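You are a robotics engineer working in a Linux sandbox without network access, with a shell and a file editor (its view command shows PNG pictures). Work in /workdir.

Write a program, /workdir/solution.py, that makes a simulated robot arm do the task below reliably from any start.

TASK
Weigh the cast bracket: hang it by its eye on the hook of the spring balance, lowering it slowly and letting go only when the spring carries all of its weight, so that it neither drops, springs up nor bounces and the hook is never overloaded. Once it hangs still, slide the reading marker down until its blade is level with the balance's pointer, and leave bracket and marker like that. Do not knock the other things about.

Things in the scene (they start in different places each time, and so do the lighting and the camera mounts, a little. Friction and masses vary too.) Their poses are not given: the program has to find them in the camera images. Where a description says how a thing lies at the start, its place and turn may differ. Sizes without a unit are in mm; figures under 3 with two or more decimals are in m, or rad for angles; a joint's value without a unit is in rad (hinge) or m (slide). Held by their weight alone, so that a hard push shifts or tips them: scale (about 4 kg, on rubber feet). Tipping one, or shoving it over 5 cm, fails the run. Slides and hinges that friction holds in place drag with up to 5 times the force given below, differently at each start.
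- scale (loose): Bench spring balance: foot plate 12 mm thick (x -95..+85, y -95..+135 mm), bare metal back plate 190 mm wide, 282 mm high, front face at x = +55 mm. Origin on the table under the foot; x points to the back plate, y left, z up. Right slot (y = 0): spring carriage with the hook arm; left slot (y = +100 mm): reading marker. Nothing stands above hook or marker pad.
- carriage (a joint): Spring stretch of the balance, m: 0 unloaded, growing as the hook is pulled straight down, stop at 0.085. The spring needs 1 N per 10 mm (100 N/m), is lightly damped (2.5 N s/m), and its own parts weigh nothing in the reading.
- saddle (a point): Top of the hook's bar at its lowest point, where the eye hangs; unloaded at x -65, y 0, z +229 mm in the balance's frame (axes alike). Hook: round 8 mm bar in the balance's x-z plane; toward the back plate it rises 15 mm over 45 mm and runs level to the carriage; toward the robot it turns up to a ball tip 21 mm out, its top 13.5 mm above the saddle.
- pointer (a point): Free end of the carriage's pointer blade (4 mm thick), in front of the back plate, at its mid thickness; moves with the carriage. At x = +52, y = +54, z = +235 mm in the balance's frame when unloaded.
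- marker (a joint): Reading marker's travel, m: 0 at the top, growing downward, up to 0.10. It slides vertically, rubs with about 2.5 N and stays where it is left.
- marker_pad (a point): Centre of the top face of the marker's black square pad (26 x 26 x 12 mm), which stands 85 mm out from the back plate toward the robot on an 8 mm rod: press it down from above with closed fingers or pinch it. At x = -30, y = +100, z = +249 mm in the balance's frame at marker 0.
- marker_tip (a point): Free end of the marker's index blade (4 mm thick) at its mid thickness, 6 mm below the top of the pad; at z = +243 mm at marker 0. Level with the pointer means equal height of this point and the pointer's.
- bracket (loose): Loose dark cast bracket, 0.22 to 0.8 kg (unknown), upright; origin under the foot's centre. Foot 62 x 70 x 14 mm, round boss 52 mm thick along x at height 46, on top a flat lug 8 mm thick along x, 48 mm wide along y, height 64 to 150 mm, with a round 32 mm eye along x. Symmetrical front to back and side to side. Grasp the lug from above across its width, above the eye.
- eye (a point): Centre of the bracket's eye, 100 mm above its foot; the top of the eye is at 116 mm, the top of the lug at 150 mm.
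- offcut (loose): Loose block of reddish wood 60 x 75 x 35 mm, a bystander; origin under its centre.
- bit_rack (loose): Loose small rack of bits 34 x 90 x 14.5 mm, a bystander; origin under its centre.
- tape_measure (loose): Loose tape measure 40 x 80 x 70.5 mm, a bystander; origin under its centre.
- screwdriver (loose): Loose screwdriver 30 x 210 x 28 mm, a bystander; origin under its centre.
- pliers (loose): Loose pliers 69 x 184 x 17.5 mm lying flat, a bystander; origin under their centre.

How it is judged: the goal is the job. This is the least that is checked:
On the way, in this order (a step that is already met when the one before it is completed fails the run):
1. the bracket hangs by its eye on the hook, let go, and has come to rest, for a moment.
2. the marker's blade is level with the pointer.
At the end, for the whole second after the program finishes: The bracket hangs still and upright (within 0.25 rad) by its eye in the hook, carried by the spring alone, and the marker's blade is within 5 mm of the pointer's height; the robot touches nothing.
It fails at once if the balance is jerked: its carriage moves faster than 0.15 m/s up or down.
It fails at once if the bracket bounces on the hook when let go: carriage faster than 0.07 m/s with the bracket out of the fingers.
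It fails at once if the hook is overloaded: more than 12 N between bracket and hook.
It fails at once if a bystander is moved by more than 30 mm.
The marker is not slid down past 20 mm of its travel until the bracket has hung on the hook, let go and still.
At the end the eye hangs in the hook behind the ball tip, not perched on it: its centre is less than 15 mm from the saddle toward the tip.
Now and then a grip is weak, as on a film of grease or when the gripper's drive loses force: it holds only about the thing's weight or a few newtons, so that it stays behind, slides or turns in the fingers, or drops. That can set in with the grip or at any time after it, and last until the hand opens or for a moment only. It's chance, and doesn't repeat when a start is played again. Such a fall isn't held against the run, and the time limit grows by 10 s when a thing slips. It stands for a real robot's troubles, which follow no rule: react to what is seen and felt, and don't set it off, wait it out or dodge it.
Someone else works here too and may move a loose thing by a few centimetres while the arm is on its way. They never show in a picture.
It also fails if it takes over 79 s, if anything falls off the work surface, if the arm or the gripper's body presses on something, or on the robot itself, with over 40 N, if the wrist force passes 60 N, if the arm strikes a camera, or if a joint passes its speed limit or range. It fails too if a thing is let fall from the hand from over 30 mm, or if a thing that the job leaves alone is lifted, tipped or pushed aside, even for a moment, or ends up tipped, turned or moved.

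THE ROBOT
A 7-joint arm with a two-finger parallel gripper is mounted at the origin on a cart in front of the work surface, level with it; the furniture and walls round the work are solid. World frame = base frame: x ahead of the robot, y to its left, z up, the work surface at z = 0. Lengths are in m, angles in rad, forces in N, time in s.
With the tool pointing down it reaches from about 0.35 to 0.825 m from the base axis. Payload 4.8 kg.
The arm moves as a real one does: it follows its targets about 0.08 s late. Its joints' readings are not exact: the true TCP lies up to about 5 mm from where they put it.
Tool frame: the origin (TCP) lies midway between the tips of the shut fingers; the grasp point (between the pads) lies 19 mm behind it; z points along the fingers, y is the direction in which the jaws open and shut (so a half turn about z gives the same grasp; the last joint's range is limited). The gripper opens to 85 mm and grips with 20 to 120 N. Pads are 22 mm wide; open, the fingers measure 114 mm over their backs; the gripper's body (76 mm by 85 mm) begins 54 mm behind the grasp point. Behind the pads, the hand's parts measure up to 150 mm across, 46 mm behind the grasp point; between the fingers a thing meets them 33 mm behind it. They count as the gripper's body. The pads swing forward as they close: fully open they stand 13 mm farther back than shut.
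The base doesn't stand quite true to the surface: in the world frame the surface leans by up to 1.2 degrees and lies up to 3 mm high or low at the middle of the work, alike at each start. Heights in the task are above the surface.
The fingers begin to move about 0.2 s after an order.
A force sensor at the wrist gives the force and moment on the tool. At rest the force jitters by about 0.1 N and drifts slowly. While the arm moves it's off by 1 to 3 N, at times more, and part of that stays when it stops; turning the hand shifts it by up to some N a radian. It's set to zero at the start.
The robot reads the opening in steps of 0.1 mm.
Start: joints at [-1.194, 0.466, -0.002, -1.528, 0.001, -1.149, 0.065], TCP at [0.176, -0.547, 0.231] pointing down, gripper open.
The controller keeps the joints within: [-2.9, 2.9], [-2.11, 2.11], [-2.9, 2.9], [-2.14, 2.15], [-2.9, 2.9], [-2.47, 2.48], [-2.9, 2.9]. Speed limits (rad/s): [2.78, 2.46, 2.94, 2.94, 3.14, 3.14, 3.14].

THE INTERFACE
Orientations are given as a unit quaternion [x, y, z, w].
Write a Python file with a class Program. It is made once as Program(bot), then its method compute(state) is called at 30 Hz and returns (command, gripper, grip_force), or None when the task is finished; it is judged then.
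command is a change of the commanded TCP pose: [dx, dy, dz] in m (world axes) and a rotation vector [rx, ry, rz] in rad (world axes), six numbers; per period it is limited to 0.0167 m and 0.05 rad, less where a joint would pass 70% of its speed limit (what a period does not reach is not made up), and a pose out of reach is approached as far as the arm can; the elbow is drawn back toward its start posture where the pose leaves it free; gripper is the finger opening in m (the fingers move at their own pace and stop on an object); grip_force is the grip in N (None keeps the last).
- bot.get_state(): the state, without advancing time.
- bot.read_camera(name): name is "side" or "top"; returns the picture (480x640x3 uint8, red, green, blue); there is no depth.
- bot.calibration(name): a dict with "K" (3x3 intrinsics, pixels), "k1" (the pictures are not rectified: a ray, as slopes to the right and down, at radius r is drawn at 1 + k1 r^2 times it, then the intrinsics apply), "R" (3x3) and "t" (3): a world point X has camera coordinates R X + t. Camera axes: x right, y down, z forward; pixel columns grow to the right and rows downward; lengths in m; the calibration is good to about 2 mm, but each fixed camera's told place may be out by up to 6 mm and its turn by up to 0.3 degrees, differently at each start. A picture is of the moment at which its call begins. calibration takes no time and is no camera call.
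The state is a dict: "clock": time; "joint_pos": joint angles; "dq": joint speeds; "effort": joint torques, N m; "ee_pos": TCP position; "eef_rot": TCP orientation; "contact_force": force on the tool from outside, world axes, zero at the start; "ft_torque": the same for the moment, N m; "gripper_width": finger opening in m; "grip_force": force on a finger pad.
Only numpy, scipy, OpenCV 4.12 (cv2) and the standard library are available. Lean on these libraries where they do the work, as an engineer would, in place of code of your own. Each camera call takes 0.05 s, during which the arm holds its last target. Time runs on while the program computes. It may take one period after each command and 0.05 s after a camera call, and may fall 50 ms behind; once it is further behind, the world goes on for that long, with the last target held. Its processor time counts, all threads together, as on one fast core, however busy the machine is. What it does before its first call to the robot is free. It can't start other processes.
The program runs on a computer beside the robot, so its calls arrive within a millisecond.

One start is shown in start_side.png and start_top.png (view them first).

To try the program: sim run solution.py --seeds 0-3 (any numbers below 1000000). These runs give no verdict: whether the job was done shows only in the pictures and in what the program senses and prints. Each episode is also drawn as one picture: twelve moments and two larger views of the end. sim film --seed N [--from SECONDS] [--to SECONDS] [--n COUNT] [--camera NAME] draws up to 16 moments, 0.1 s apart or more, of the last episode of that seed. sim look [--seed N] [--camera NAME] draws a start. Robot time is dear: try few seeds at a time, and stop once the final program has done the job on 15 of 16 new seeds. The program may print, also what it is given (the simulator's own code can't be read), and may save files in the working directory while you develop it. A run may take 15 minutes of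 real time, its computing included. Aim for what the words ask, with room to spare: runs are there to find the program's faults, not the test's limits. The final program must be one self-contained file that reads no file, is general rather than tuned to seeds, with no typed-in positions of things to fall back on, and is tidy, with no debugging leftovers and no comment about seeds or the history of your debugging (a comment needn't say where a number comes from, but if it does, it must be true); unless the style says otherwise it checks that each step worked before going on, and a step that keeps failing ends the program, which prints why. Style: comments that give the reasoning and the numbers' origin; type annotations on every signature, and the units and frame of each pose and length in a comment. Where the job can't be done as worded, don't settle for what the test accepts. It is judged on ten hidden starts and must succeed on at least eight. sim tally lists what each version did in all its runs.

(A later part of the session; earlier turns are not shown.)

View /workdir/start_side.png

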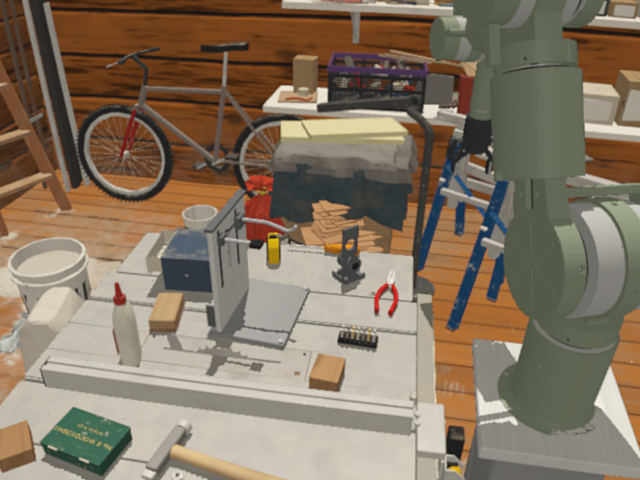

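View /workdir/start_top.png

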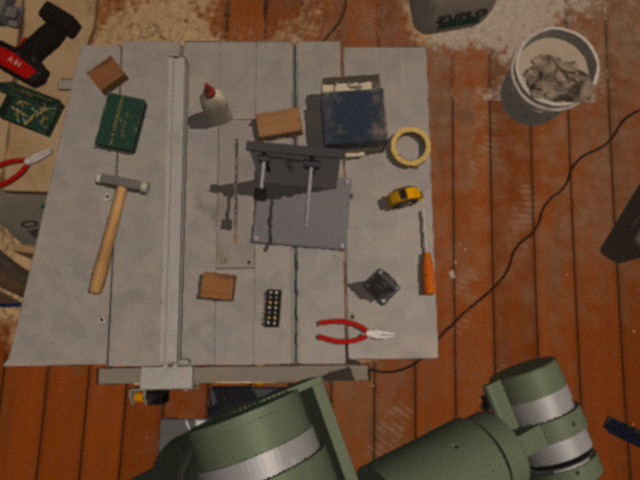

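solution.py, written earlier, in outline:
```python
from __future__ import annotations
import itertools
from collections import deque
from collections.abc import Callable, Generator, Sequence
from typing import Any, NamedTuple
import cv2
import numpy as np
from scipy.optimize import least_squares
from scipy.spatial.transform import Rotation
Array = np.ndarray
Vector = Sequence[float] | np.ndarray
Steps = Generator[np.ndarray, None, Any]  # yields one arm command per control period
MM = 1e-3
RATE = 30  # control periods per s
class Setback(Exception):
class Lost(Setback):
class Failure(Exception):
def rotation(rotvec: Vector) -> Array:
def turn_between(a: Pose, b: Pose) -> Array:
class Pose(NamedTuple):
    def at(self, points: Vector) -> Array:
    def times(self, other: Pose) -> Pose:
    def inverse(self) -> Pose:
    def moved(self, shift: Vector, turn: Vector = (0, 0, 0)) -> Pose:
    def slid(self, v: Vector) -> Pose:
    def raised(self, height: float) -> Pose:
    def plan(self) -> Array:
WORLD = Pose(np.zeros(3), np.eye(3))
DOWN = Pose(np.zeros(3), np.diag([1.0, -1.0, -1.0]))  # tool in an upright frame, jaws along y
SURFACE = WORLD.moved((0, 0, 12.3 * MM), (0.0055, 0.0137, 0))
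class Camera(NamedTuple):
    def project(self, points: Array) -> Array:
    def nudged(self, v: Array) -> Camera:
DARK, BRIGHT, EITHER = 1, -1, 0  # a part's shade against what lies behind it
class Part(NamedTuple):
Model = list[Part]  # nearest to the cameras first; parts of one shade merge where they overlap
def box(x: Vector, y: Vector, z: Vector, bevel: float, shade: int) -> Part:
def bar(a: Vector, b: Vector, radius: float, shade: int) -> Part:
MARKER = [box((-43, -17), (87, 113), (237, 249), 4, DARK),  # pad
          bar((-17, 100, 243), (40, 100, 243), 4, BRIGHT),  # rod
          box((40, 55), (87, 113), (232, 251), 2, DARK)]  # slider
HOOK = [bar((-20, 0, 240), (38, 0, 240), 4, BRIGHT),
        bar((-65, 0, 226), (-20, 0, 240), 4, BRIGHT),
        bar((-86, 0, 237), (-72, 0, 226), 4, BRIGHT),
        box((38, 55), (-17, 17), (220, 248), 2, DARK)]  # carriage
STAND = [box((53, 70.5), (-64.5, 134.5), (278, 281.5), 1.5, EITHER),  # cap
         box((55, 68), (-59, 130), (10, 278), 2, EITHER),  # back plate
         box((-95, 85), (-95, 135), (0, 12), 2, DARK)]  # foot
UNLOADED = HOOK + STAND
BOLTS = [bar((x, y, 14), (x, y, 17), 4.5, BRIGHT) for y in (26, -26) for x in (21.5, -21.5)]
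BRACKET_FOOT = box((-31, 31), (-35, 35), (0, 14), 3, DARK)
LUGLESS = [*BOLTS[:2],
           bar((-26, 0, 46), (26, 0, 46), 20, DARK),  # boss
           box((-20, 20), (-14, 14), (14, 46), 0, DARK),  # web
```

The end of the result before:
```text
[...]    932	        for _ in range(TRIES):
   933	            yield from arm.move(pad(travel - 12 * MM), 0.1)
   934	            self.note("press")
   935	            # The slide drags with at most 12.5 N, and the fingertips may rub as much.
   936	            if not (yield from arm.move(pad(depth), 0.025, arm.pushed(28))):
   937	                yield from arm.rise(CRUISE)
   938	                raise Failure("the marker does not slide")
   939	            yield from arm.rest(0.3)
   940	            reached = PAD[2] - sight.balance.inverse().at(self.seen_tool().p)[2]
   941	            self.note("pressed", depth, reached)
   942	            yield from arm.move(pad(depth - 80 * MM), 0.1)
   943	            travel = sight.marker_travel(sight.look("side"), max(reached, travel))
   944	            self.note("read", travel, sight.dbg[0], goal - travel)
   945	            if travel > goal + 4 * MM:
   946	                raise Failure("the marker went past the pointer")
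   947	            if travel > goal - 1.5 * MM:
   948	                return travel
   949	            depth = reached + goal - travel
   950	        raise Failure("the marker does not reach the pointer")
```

```bash
cd /workdir && sed -n 684,712p dev/with_notes.py; echo ------; cat dev/t8.py; echo ------; cat dev/bench.py; echo -----; cat dev/wrap.py; echo ----; cat dev/inject.py; ls data | head -150 | tr '\n' ' '
```

```text
        """The top of the held eye (m, balance's frame)."""
        return self.sight.balance.inverse().at(self.seen_tool().times(self.held).at(EYE_TOP))

    def survey(self, home: Pose) -> Steps:
        """Survey the scene from `home` (TCP, world), then bring the hand high over the bracket."""
        arm = self.arm
        if np.linalg.norm(arm.target.p - home.p) > 0.01:
            yield from arm.rise(CRUISE)
            yield from arm.move(home.raised(CRUISE - home.p[2]), 0.25)
        self.place = self.sight.survey()
        self.note("survey", self.place.plan() * 1e3, self.sight.balance.plan() * 1e3, np.array(self.sight.dbg[1]) * 100)
        # The gripper's body is 38 mm deep from its axis, and the ball has a radius of 6 mm.
        if np.linalg.norm((self.sight.balance.inverse().at(self.place.p) - OVER_BALL)[:2]) < 48 * MM:
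            raise Failure("the bracket stands too near the hook to be grasped from above")
        yield from arm.move(self.tool_at(self.place, (0, 0, 0.27)), 0.25)  # over hook and pad

    def grasp(self) -> Steps:
        """Shut the fingers on the lug; return the force (N, world) felt just before."""
        arm, sight = self.arm, self.sight

        def aimed(tolerance: Vector) -> bool:
            """Whether the hand's (x m, y m, yaw rad) in the bracket's frame is within tolerance."""
            self.note("seen", self.place.inverse().times(self.seen_tool()).plan() * 1e3, sight.dbg[0])
            return bool(np.all(np.abs(self.place.inverse().times(self.seen_tool()).plan()) < tolerance))

        # It may be moved until the last moment, so it is looked at from just above the lug and
        # again with the fingers round it. Only the side camera sees past the arm.
        for _ in range(TRIES):
            self.note("hover")
------
exec(open('dev/dr.py').read().replace('from solution','from with_notes'))
import glob,re
from multiprocessing import Pool
def one(k):
    s=Sight(B(pickle.load(open(f'data/s{k}.pkl','rb')))); t=time.time()
    try: b=s.survey()
    except Lost as e: return f'{k} LOST {np.array(s.dbg[1])*100}'
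    t=time.time()-t; v,a=s.dbg; e=s.look('side'); o=f'{k} bal {s.balance.plan()*1e3} br {b.plan()*1e3} surf {v[:3]*1e3} {np.round(np.array(a)*100)}'
    for M in (BRACKET,LUGLESS):
        try: o+=f' {b.inverse().times(s.standing(e,M,b)).plan()*1e3}'
        except Lost: o+=' LOST'
    try: s.confirm_balance(e); o+=' stand %.2f'%s.dbg[0]
    except Lost: o+=f' MOVED {s.dbg}'
    try: o+=' m %.1f %.2f'%(1e3*s.marker_travel(e,.005),s.dbg[0])
    except Lost: o+=' NOMARKER'
    return o+' t %.1f'%t
ks=sorted(int(re.findall(r'\d+',f)[0]) for f in glob.glob('data/s*.pkl'))
for o in Pool(4).map(one,ks): print(re.sub(' +',' ',o))
------
exec(open('dev/t4.py').read().split("if __name__")[0])
import solution
for k in map(int,sys.argv[1:]):
    d=load(k); S=d['shots']
    class Bo:
        i=0
        def calibration(s,n): return d['cal'][n]
        def read_camera(s,n): s.i+=1; return S[s.i-1][3]
    s=Sight(Bo()); b=s.survey(); print('seed',k,np.array(s.dbg[1])*100); ref=b
    for i,(tag,n,st,im) in enumerate(S[4:],4):
        if n!='side' or tag=='setback': continue
        e=(Picture([im]),s.cameras['side']); T=tcp(st); t=time.time()
        if tag=='hover':
            ref=s.standing(e,BRACKET,b); print('  hover',b.inverse().times(ref).plan()*1e3,round(s.dbg[0],2),round(time.time()-t,2)); b=ref
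        elif tag in('descend','close'):
            print('  ',tag,end=' ')
            for M in (BRACKET,LUGLESS): b=s.standing(e,M,ref); print(ref.inverse().times(b).plan()*1e3,round(s.dbg[0],2),end=' | ')
            print(); T0=T
        elif tag in('weight','stage'):
            held=Pose(T0.inverse().at(b.at(EYE_TOP)),DOWN.R).moved(-EYE_TOP); ex=T.times(held)
            if tag=='stage':
                off=T0.p-b.at(EYE_TOP); ex=Pose(T.p-off,T.R@DOWN.R).moved(-EYE_TOP)
            p,a=s.aloft(e,LUGLESS,ex,(0,0,.036)); print('  ',tag,(ex.inverse().at(p.at(EYE_TOP))-EYE_TOP)[2:]*1e3,turn_between(ex,p)*1e3,round(a,2),round(time.time()-t,2))
        elif tag=='away':
            W=np.mean([l[1]['contact_force'][2] for l in d['log'] if l[0]=='let go'][-10:])-np.mean([l[1]['contact_force'][2] for l in d['log'] if l[0]=='thread'][-10:])
            ex=s.balance.moved(SADDLE-EYE_TOP-(0,0,W/100)); p,a=s.aloft(e,BRACKET,ex,(.02,0,.016)); print('   hang W %.2f'%W,(s.balance.inverse().at(p.at(EYE_TOP))-SADDLE)*1e3,turn_between(ex,p)*1e3,round(a,2),round(time.time()-t,2))
        elif tag=='pressed': print('   marker %.1f'%(1e3*s.marker_travel(e,W/100)),round(s.dbg[0],2))
-----

# ---- development logging
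import pickle as _pk, time as _tm
_Base=Program
class _Bot:
    def __init__(s,bot,prog): s.b=bot; s.p=prog
    def calibration(s,n): return s.b.calibration(n)
    def get_state(s): return s.b.get_state()
    def read_camera(s,n):
        im=s.b.read_camera(n); s.p.shots.append((s.p.tag,n,s.p.arm.state,im)); return im
class Program(_Base):
    def __init__(s,bot):
        s.tag='';s.log=[];s.shots=[];s.notes=[];s.name='/workdir/data/run_%d.pkl'%_tm.time_ns()
        s.cal={n:bot.calibration(n) for n in('side','top')}
        print(s.name); s.saved=0
        super().__init__(_Bot(bot,s))
    def note(s,*a):
        s.tag=a[0]
        if len(a)>1:
            with np.printoptions(precision=1,suppress=True):
                print('%.1f'%s.arm.state['clock'],*[('%.4f'%x if isinstance(x,float) else tuple(round(float(y),4) for y in x) if isinstance(x,tuple) else x) for x in a])
    def compute(s,state):
        try: r=super().compute(state)
        except Exception:
            import traceback; print(traceback.format_exc()); r=None
        s.log.append((s.tag,state,tuple(s.arm.target),s.arm.opening))
        if r is None or (state['clock']>77 and not s.saved):
            s.saved=1
            _pk.dump(dict(log=s.log,shots=s.shots,cal=s.cal,balance=tuple(s.sight.balance),cams={n:(c.K,c.k1,tuple(c.pose)) for n,c in s.sight.cameras.items()}),open(s.name,'wb'))
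        return r
----

_Logged=Program
class Program(_Logged):
    fired=None
    def compute(s,state):
        r=super().compute(state)
        if r is None: return r
        if s.fired is None:
            if MODE=='transit' and s.tag=='carry' and state['ee_pos'][2]>.245 and np.linalg.norm(state['ee_pos'][:2]-s.place.p[:2])>.015: s.fired=state['clock']
            if MODE=='hook' and s.tag=='thread' and s.eye_now()[0]>-.085: s.fired=state['clock']
            if MODE=='back' and s.tag=='thread':
                s.fired=-9; real=s.sight.confirm_balance
                def once(e):
                    s.sight.confirm_balance=real; raise Lost('injected')
                s.sight.confirm_balance=once
            if s.fired: print('inject',MODE,state['clock'])
        if s.fired and state['clock']<s.fired+.25: return r[0],.050,r[2]
        return r
e1.pkl fits.pkl r10.pkl r11.pkl r2.pkl r20.pkl r21.pkl r22.pkl r23.pkl r24.pkl r25.pkl r26.pkl r27.pkl r3.pkl r4.pkl r5.pkl r6.pkl r7.pkl r8.pkl r9.pkl s0.pkl s1.pkl s10.pkl s11.pkl s111.pkl s12.pkl s13.pkl s2.pkl s200.pkl s201.pkl s202.pkl s203.pkl s204.pkl s205.pkl s206.pkl s207.pkl s208.pkl s209.pkl s210.pkl s211.pkl s212.pkl s213.pkl s214.pkl s215.pkl s216.pkl s217.pkl s218.pkl s219.pkl s220.pkl s221.pkl s222.pkl s223.pkl s224.pkl s225.pkl s226.pkl s227.pkl s228.pkl s229.pkl s230.pkl s231.pkl s232.pkl s233.pkl s234.pkl s235.pkl s236.pkl s237.pkl s238.pkl s239.pkl s240.pkl s241.pkl s242.pkl s243.pkl s244.pkl s245.pkl s246.pkl s247.pkl s3.pkl s4.pkl s5.pkl s6.pkl s7.pkl s8.pkl s9.pkl
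```

```bash
cd /workdir && cat dev/dr.py; cat > dev/t10.py <<'E'
exec(open('dev/dr.py').read().replace('from solution','from with_notes'))
import with_notes as W, glob,re,os
from multiprocessing import Pool
def prep(k):
    s=Sight(B(pickle.load(open(f'data/s{k}.pkl','rb')))); b=s.survey(); e=s.look('side')
    return k,tuple(b),(e[1].K,e[1].k1,tuple(e[1].pose)),e[0].rgb.astype(np.uint8)
ks=sorted(int(re.findall(r'\d+',f)[0]) for f in glob.glob('data/s*.pkl'))
if not os.path.exists('data/prep.pkl'): pickle.dump(Pool(4).map(prep,ks),open('data/prep.pkl','wb'))
P=pickle.load(open('data/prep.pkl','rb'))
def sc(view,shifts,edge,clip,grad):
    line=outline(view,1.5); middle=view.pose.at(line.points.mean(0))
    slide=view.camera.project(middle+shifts)-view.camera.project(middle)
    c=line.contrast(getattr(view.picture,grad),view.pixels(line.points)+slide[:,None])
    if clip: c=np.maximum(c,0)
    return np.tanh(c/edge).mean(1)
def variant(name,shot,model,last):
    poses=[last.slid((0,0,yaw)) for yaw in np.arange(-.6,.61,.15)]
    places=[last]+[p for _,p in sweep(shot,model,poses,grid((.06,.06,0),3*MM))[:3]]
    if name[0]=='sc':
        poses=[p.slid((0,0,y)) for p in places for y in np.arange(-.15,.16,.05)]
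        G=grid((.006,.012,0),MM); best=(-9,None)
        for p in poses:
            s=sc(Sighting(*shot,model,p),G@p.R.T,*name[1:])
            if s.max()>best[0]: best=(s.max(),p.moved(G[s.argmax()]))
        r=best[1]; v,a=fit(lambda v:[Sighting(*shot,model,r.slid(v))],(.02,.02,.2)); return r.slid(v),a[0]
    res=[]
    for pl in places:
        r=sweep(shot,model,[pl.slid((0,0,y)) for y in np.arange(-.15,.16,.05)],grid((.006,.012,0),MM),fine=name[1])[0][1]
        v,a=fit(lambda v:[Sighting(*shot,model,r.slid(v))],(.02,.02,.2)); res.append((a[0],r.slid(v)))
    a,p=max(res,key=lambda x:x[0]); return p,a
V=eval(sys.argv[1])
def one(it):
    k,b,c,im=it; b=Pose(*b); shot=(Picture([im]),Camera(c[0],c[1],Pose(*c[2]))); rng=np.random.default_rng(k); out=[]
    for j in range(3):
        a=rng.uniform(0,6.28); d=(0,.02,.035)[j]; last=b.slid((d*np.cos(a),d*np.sin(a),rng.uniform(-.25,.25)*(j>0)))
        for M in (BRACKET,LUGLESS):
            row=[]
            for n in V:
                t=time.process_time(); p,ag=variant(n,shot,M,last); row.append((*b.inverse().times(p).plan(),ag,time.process_time()-t))
            out.append(row)
    return out
R=np.array(Pool(4).map(one,P))
for i,n in enumerate(V):
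    r=R[:,:,i]; bad=(abs(r[...,0])>.003)|(abs(r[...,1])>.005)|(abs(r[...,2])>.1)|(r[...,3]<SEEN)
    print(n,'bad',bad.sum(),'of',bad.size,'t %.2f'%r[...,4].mean(),'rms',np.sqrt((r[~bad][:,:3]**2).mean(0))*1e3,[(P[a][0],int(b),*np.round(r[a,b,:2]*1e3).tolist(),round(float(r[a,b,3]),2)) for a,b in zip(*np.nonzero(bad))])
E
export OMP_NUM_THREADS=1 OPENBLAS_NUM_THREADS=1; time python3 dev/t10.py "[('sc',.04,0,'sharp'),('sc',.04,1,'sharp'),('sc',.1,0,'sharp'),('sc',.1,1,'sharp'),('sc',.2,0,'sharp'),('sc',.08,0,'broad'),('ag',True),('ag',False)]"
```

```text
import os; os.environ['OPENBLAS_NUM_THREADS']='1'
import sys,pickle,time; sys.path.insert(0,'.'); sys.path.insert(0,'dev')
from solution import *
np.set_printoptions(precision=1,suppress=True,linewidth=200)
class B:
    def __init__(s,d): s.d=d;s.i=0
    def calibration(s,n): return s.d[n+'_cal']
    def read_camera(s,n): s.i+=1; return s.d[n][s.i%2]
def draw(eye,things,c,w,h,z=5):
    box=np.array([c[0]-w,c[1]-h,c[0]+w,c[1]+h]).astype(int)
    im=cv2.resize(eye[0].rgb[box[1]:box[3],box[0]:box[2],::-1].astype(np.uint8),None,fx=z,fy=z,interpolation=cv2.INTER_CUBIC)
    for m,p in things:
        v=Sighting(*eye,m,p)
        for q in v.pixels(outline(v,2).points): cv2.circle(im,tuple(np.round((q-box[:2]+.5)*z-.5).astype(int)),1,(0,255,0),-1)
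    return im
('sc', 0.04, 0, 'sharp') bad 11 of 378 t 0.12 rms [ 0.3  0.7 12.8] [(12, 1, -12.0, 29.0, 0.44), (12, 3, -12.0, 29.0, 0.43), (12, 5, -12.0, 29.0, 0.44), (232, 0, -1.0, 7.0, 0.75), (232, 1, -1.0, 7.0, 0.61), (232, 2, -1.0, 7.0, 0.75), (232, 3, -1.0, 7.0, 0.62), (232, 4, -1.0, 7.0, 0.75), (232, 5, -1.0, 7.0, 0.61), (246, 0, -1.0, 38.0, 0.73), (246, 2, -1.0, 38.0, 0.73)]
('sc', 0.04, 1, 'sharp') bad 4 of 378 t 0.12 rms [ 0.2  0.7 11.9] [(232, 2, -1.0, 7.0, 0.75), (232, 4, -1.0, 7.0, 0.75), (246, 0, -1.0, 38.0, 0.73), (246, 2, -1.0, 38.0, 0.73)]
('sc', 0.1, 0, 'sharp') bad 5 of 378 t 0.12 rms [ 0.2  0.6 11.7] [(232, 0, -1.0, 7.0, 0.75), (232, 2, -1.0, 7.0, 0.76), (232, 4, -1.0, 7.0, 0.75), (246, 0, -1.0, 38.0, 0.72), (246, 2, -1.0, 38.0, 0.71)]
('sc', 0.1, 1, 'sharp') bad 1 of 378 t 0.12 rms [ 0.2  0.6 11.8] [(246, 2, -1.0, 38.0, 0.71)]
('sc', 0.2, 0, 'sharp') bad 3 of 378 t 0.12 rms [ 0.2  0.6 11.7] [(232, 2, -1.0, 7.0, 0.76), (232, 4, -1.0, 7.0, 0.75), (246, 2, -1.0, 38.0, 0.72)]
('sc', 0.08, 0, 'broad') bad 8 of 378 t 0.12 rms [ 0.2  0.6 11.9] [(232, 0, -1.0, 7.0, 0.76), (232, 1, -1.0, 7.0, 0.59), (232, 2, -1.0, 7.0, 0.76), (232, 3, -1.0, 7.0, 0.59), (232, 4, -1.0, 7.0, 0.76), (232, 5, -1.0, 7.0, 0.59), (246, 0, -1.0, 38.0, 0.73), (246, 2, -1.0, 38.0, 0.73)]
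('ag', True) bad 6 of 378 t 0.14 rms [ 0.3  0.6 12.3] [(232, 0, -1.0, 7.0, 0.76), (232, 1, -1.0, 7.0, 0.61), (232, 2, -1.0, 7.0, 0.76), (232, 4, -1.0, 7.0, 0.75), (232, 5, -1.0, 7.0, 0.61), (246, 2, -1.0, 38.0, 0.74)]
('ag', False) bad 8 of 378 t 0.12 rms [ 0.2  0.7 12. ] [(232, 0, -1.0, 7.0, 0.76), (232, 1, -1.0, 7.0, 0.62), (232, 2, -1.0, 7.0, 0.76), (232, 3, -1.0, 7.0, 0.6), (232, 4, -1.0, 7.0, 0.76), (232, 5, -1.0, 7.0, 0.62), (246, 0, -1.0, 38.0, 0.73), (246, 2, -1.0, 38.0, 0.73)]

real	1m53.646s
user	7m14.214s
sys	0m1.479s
```

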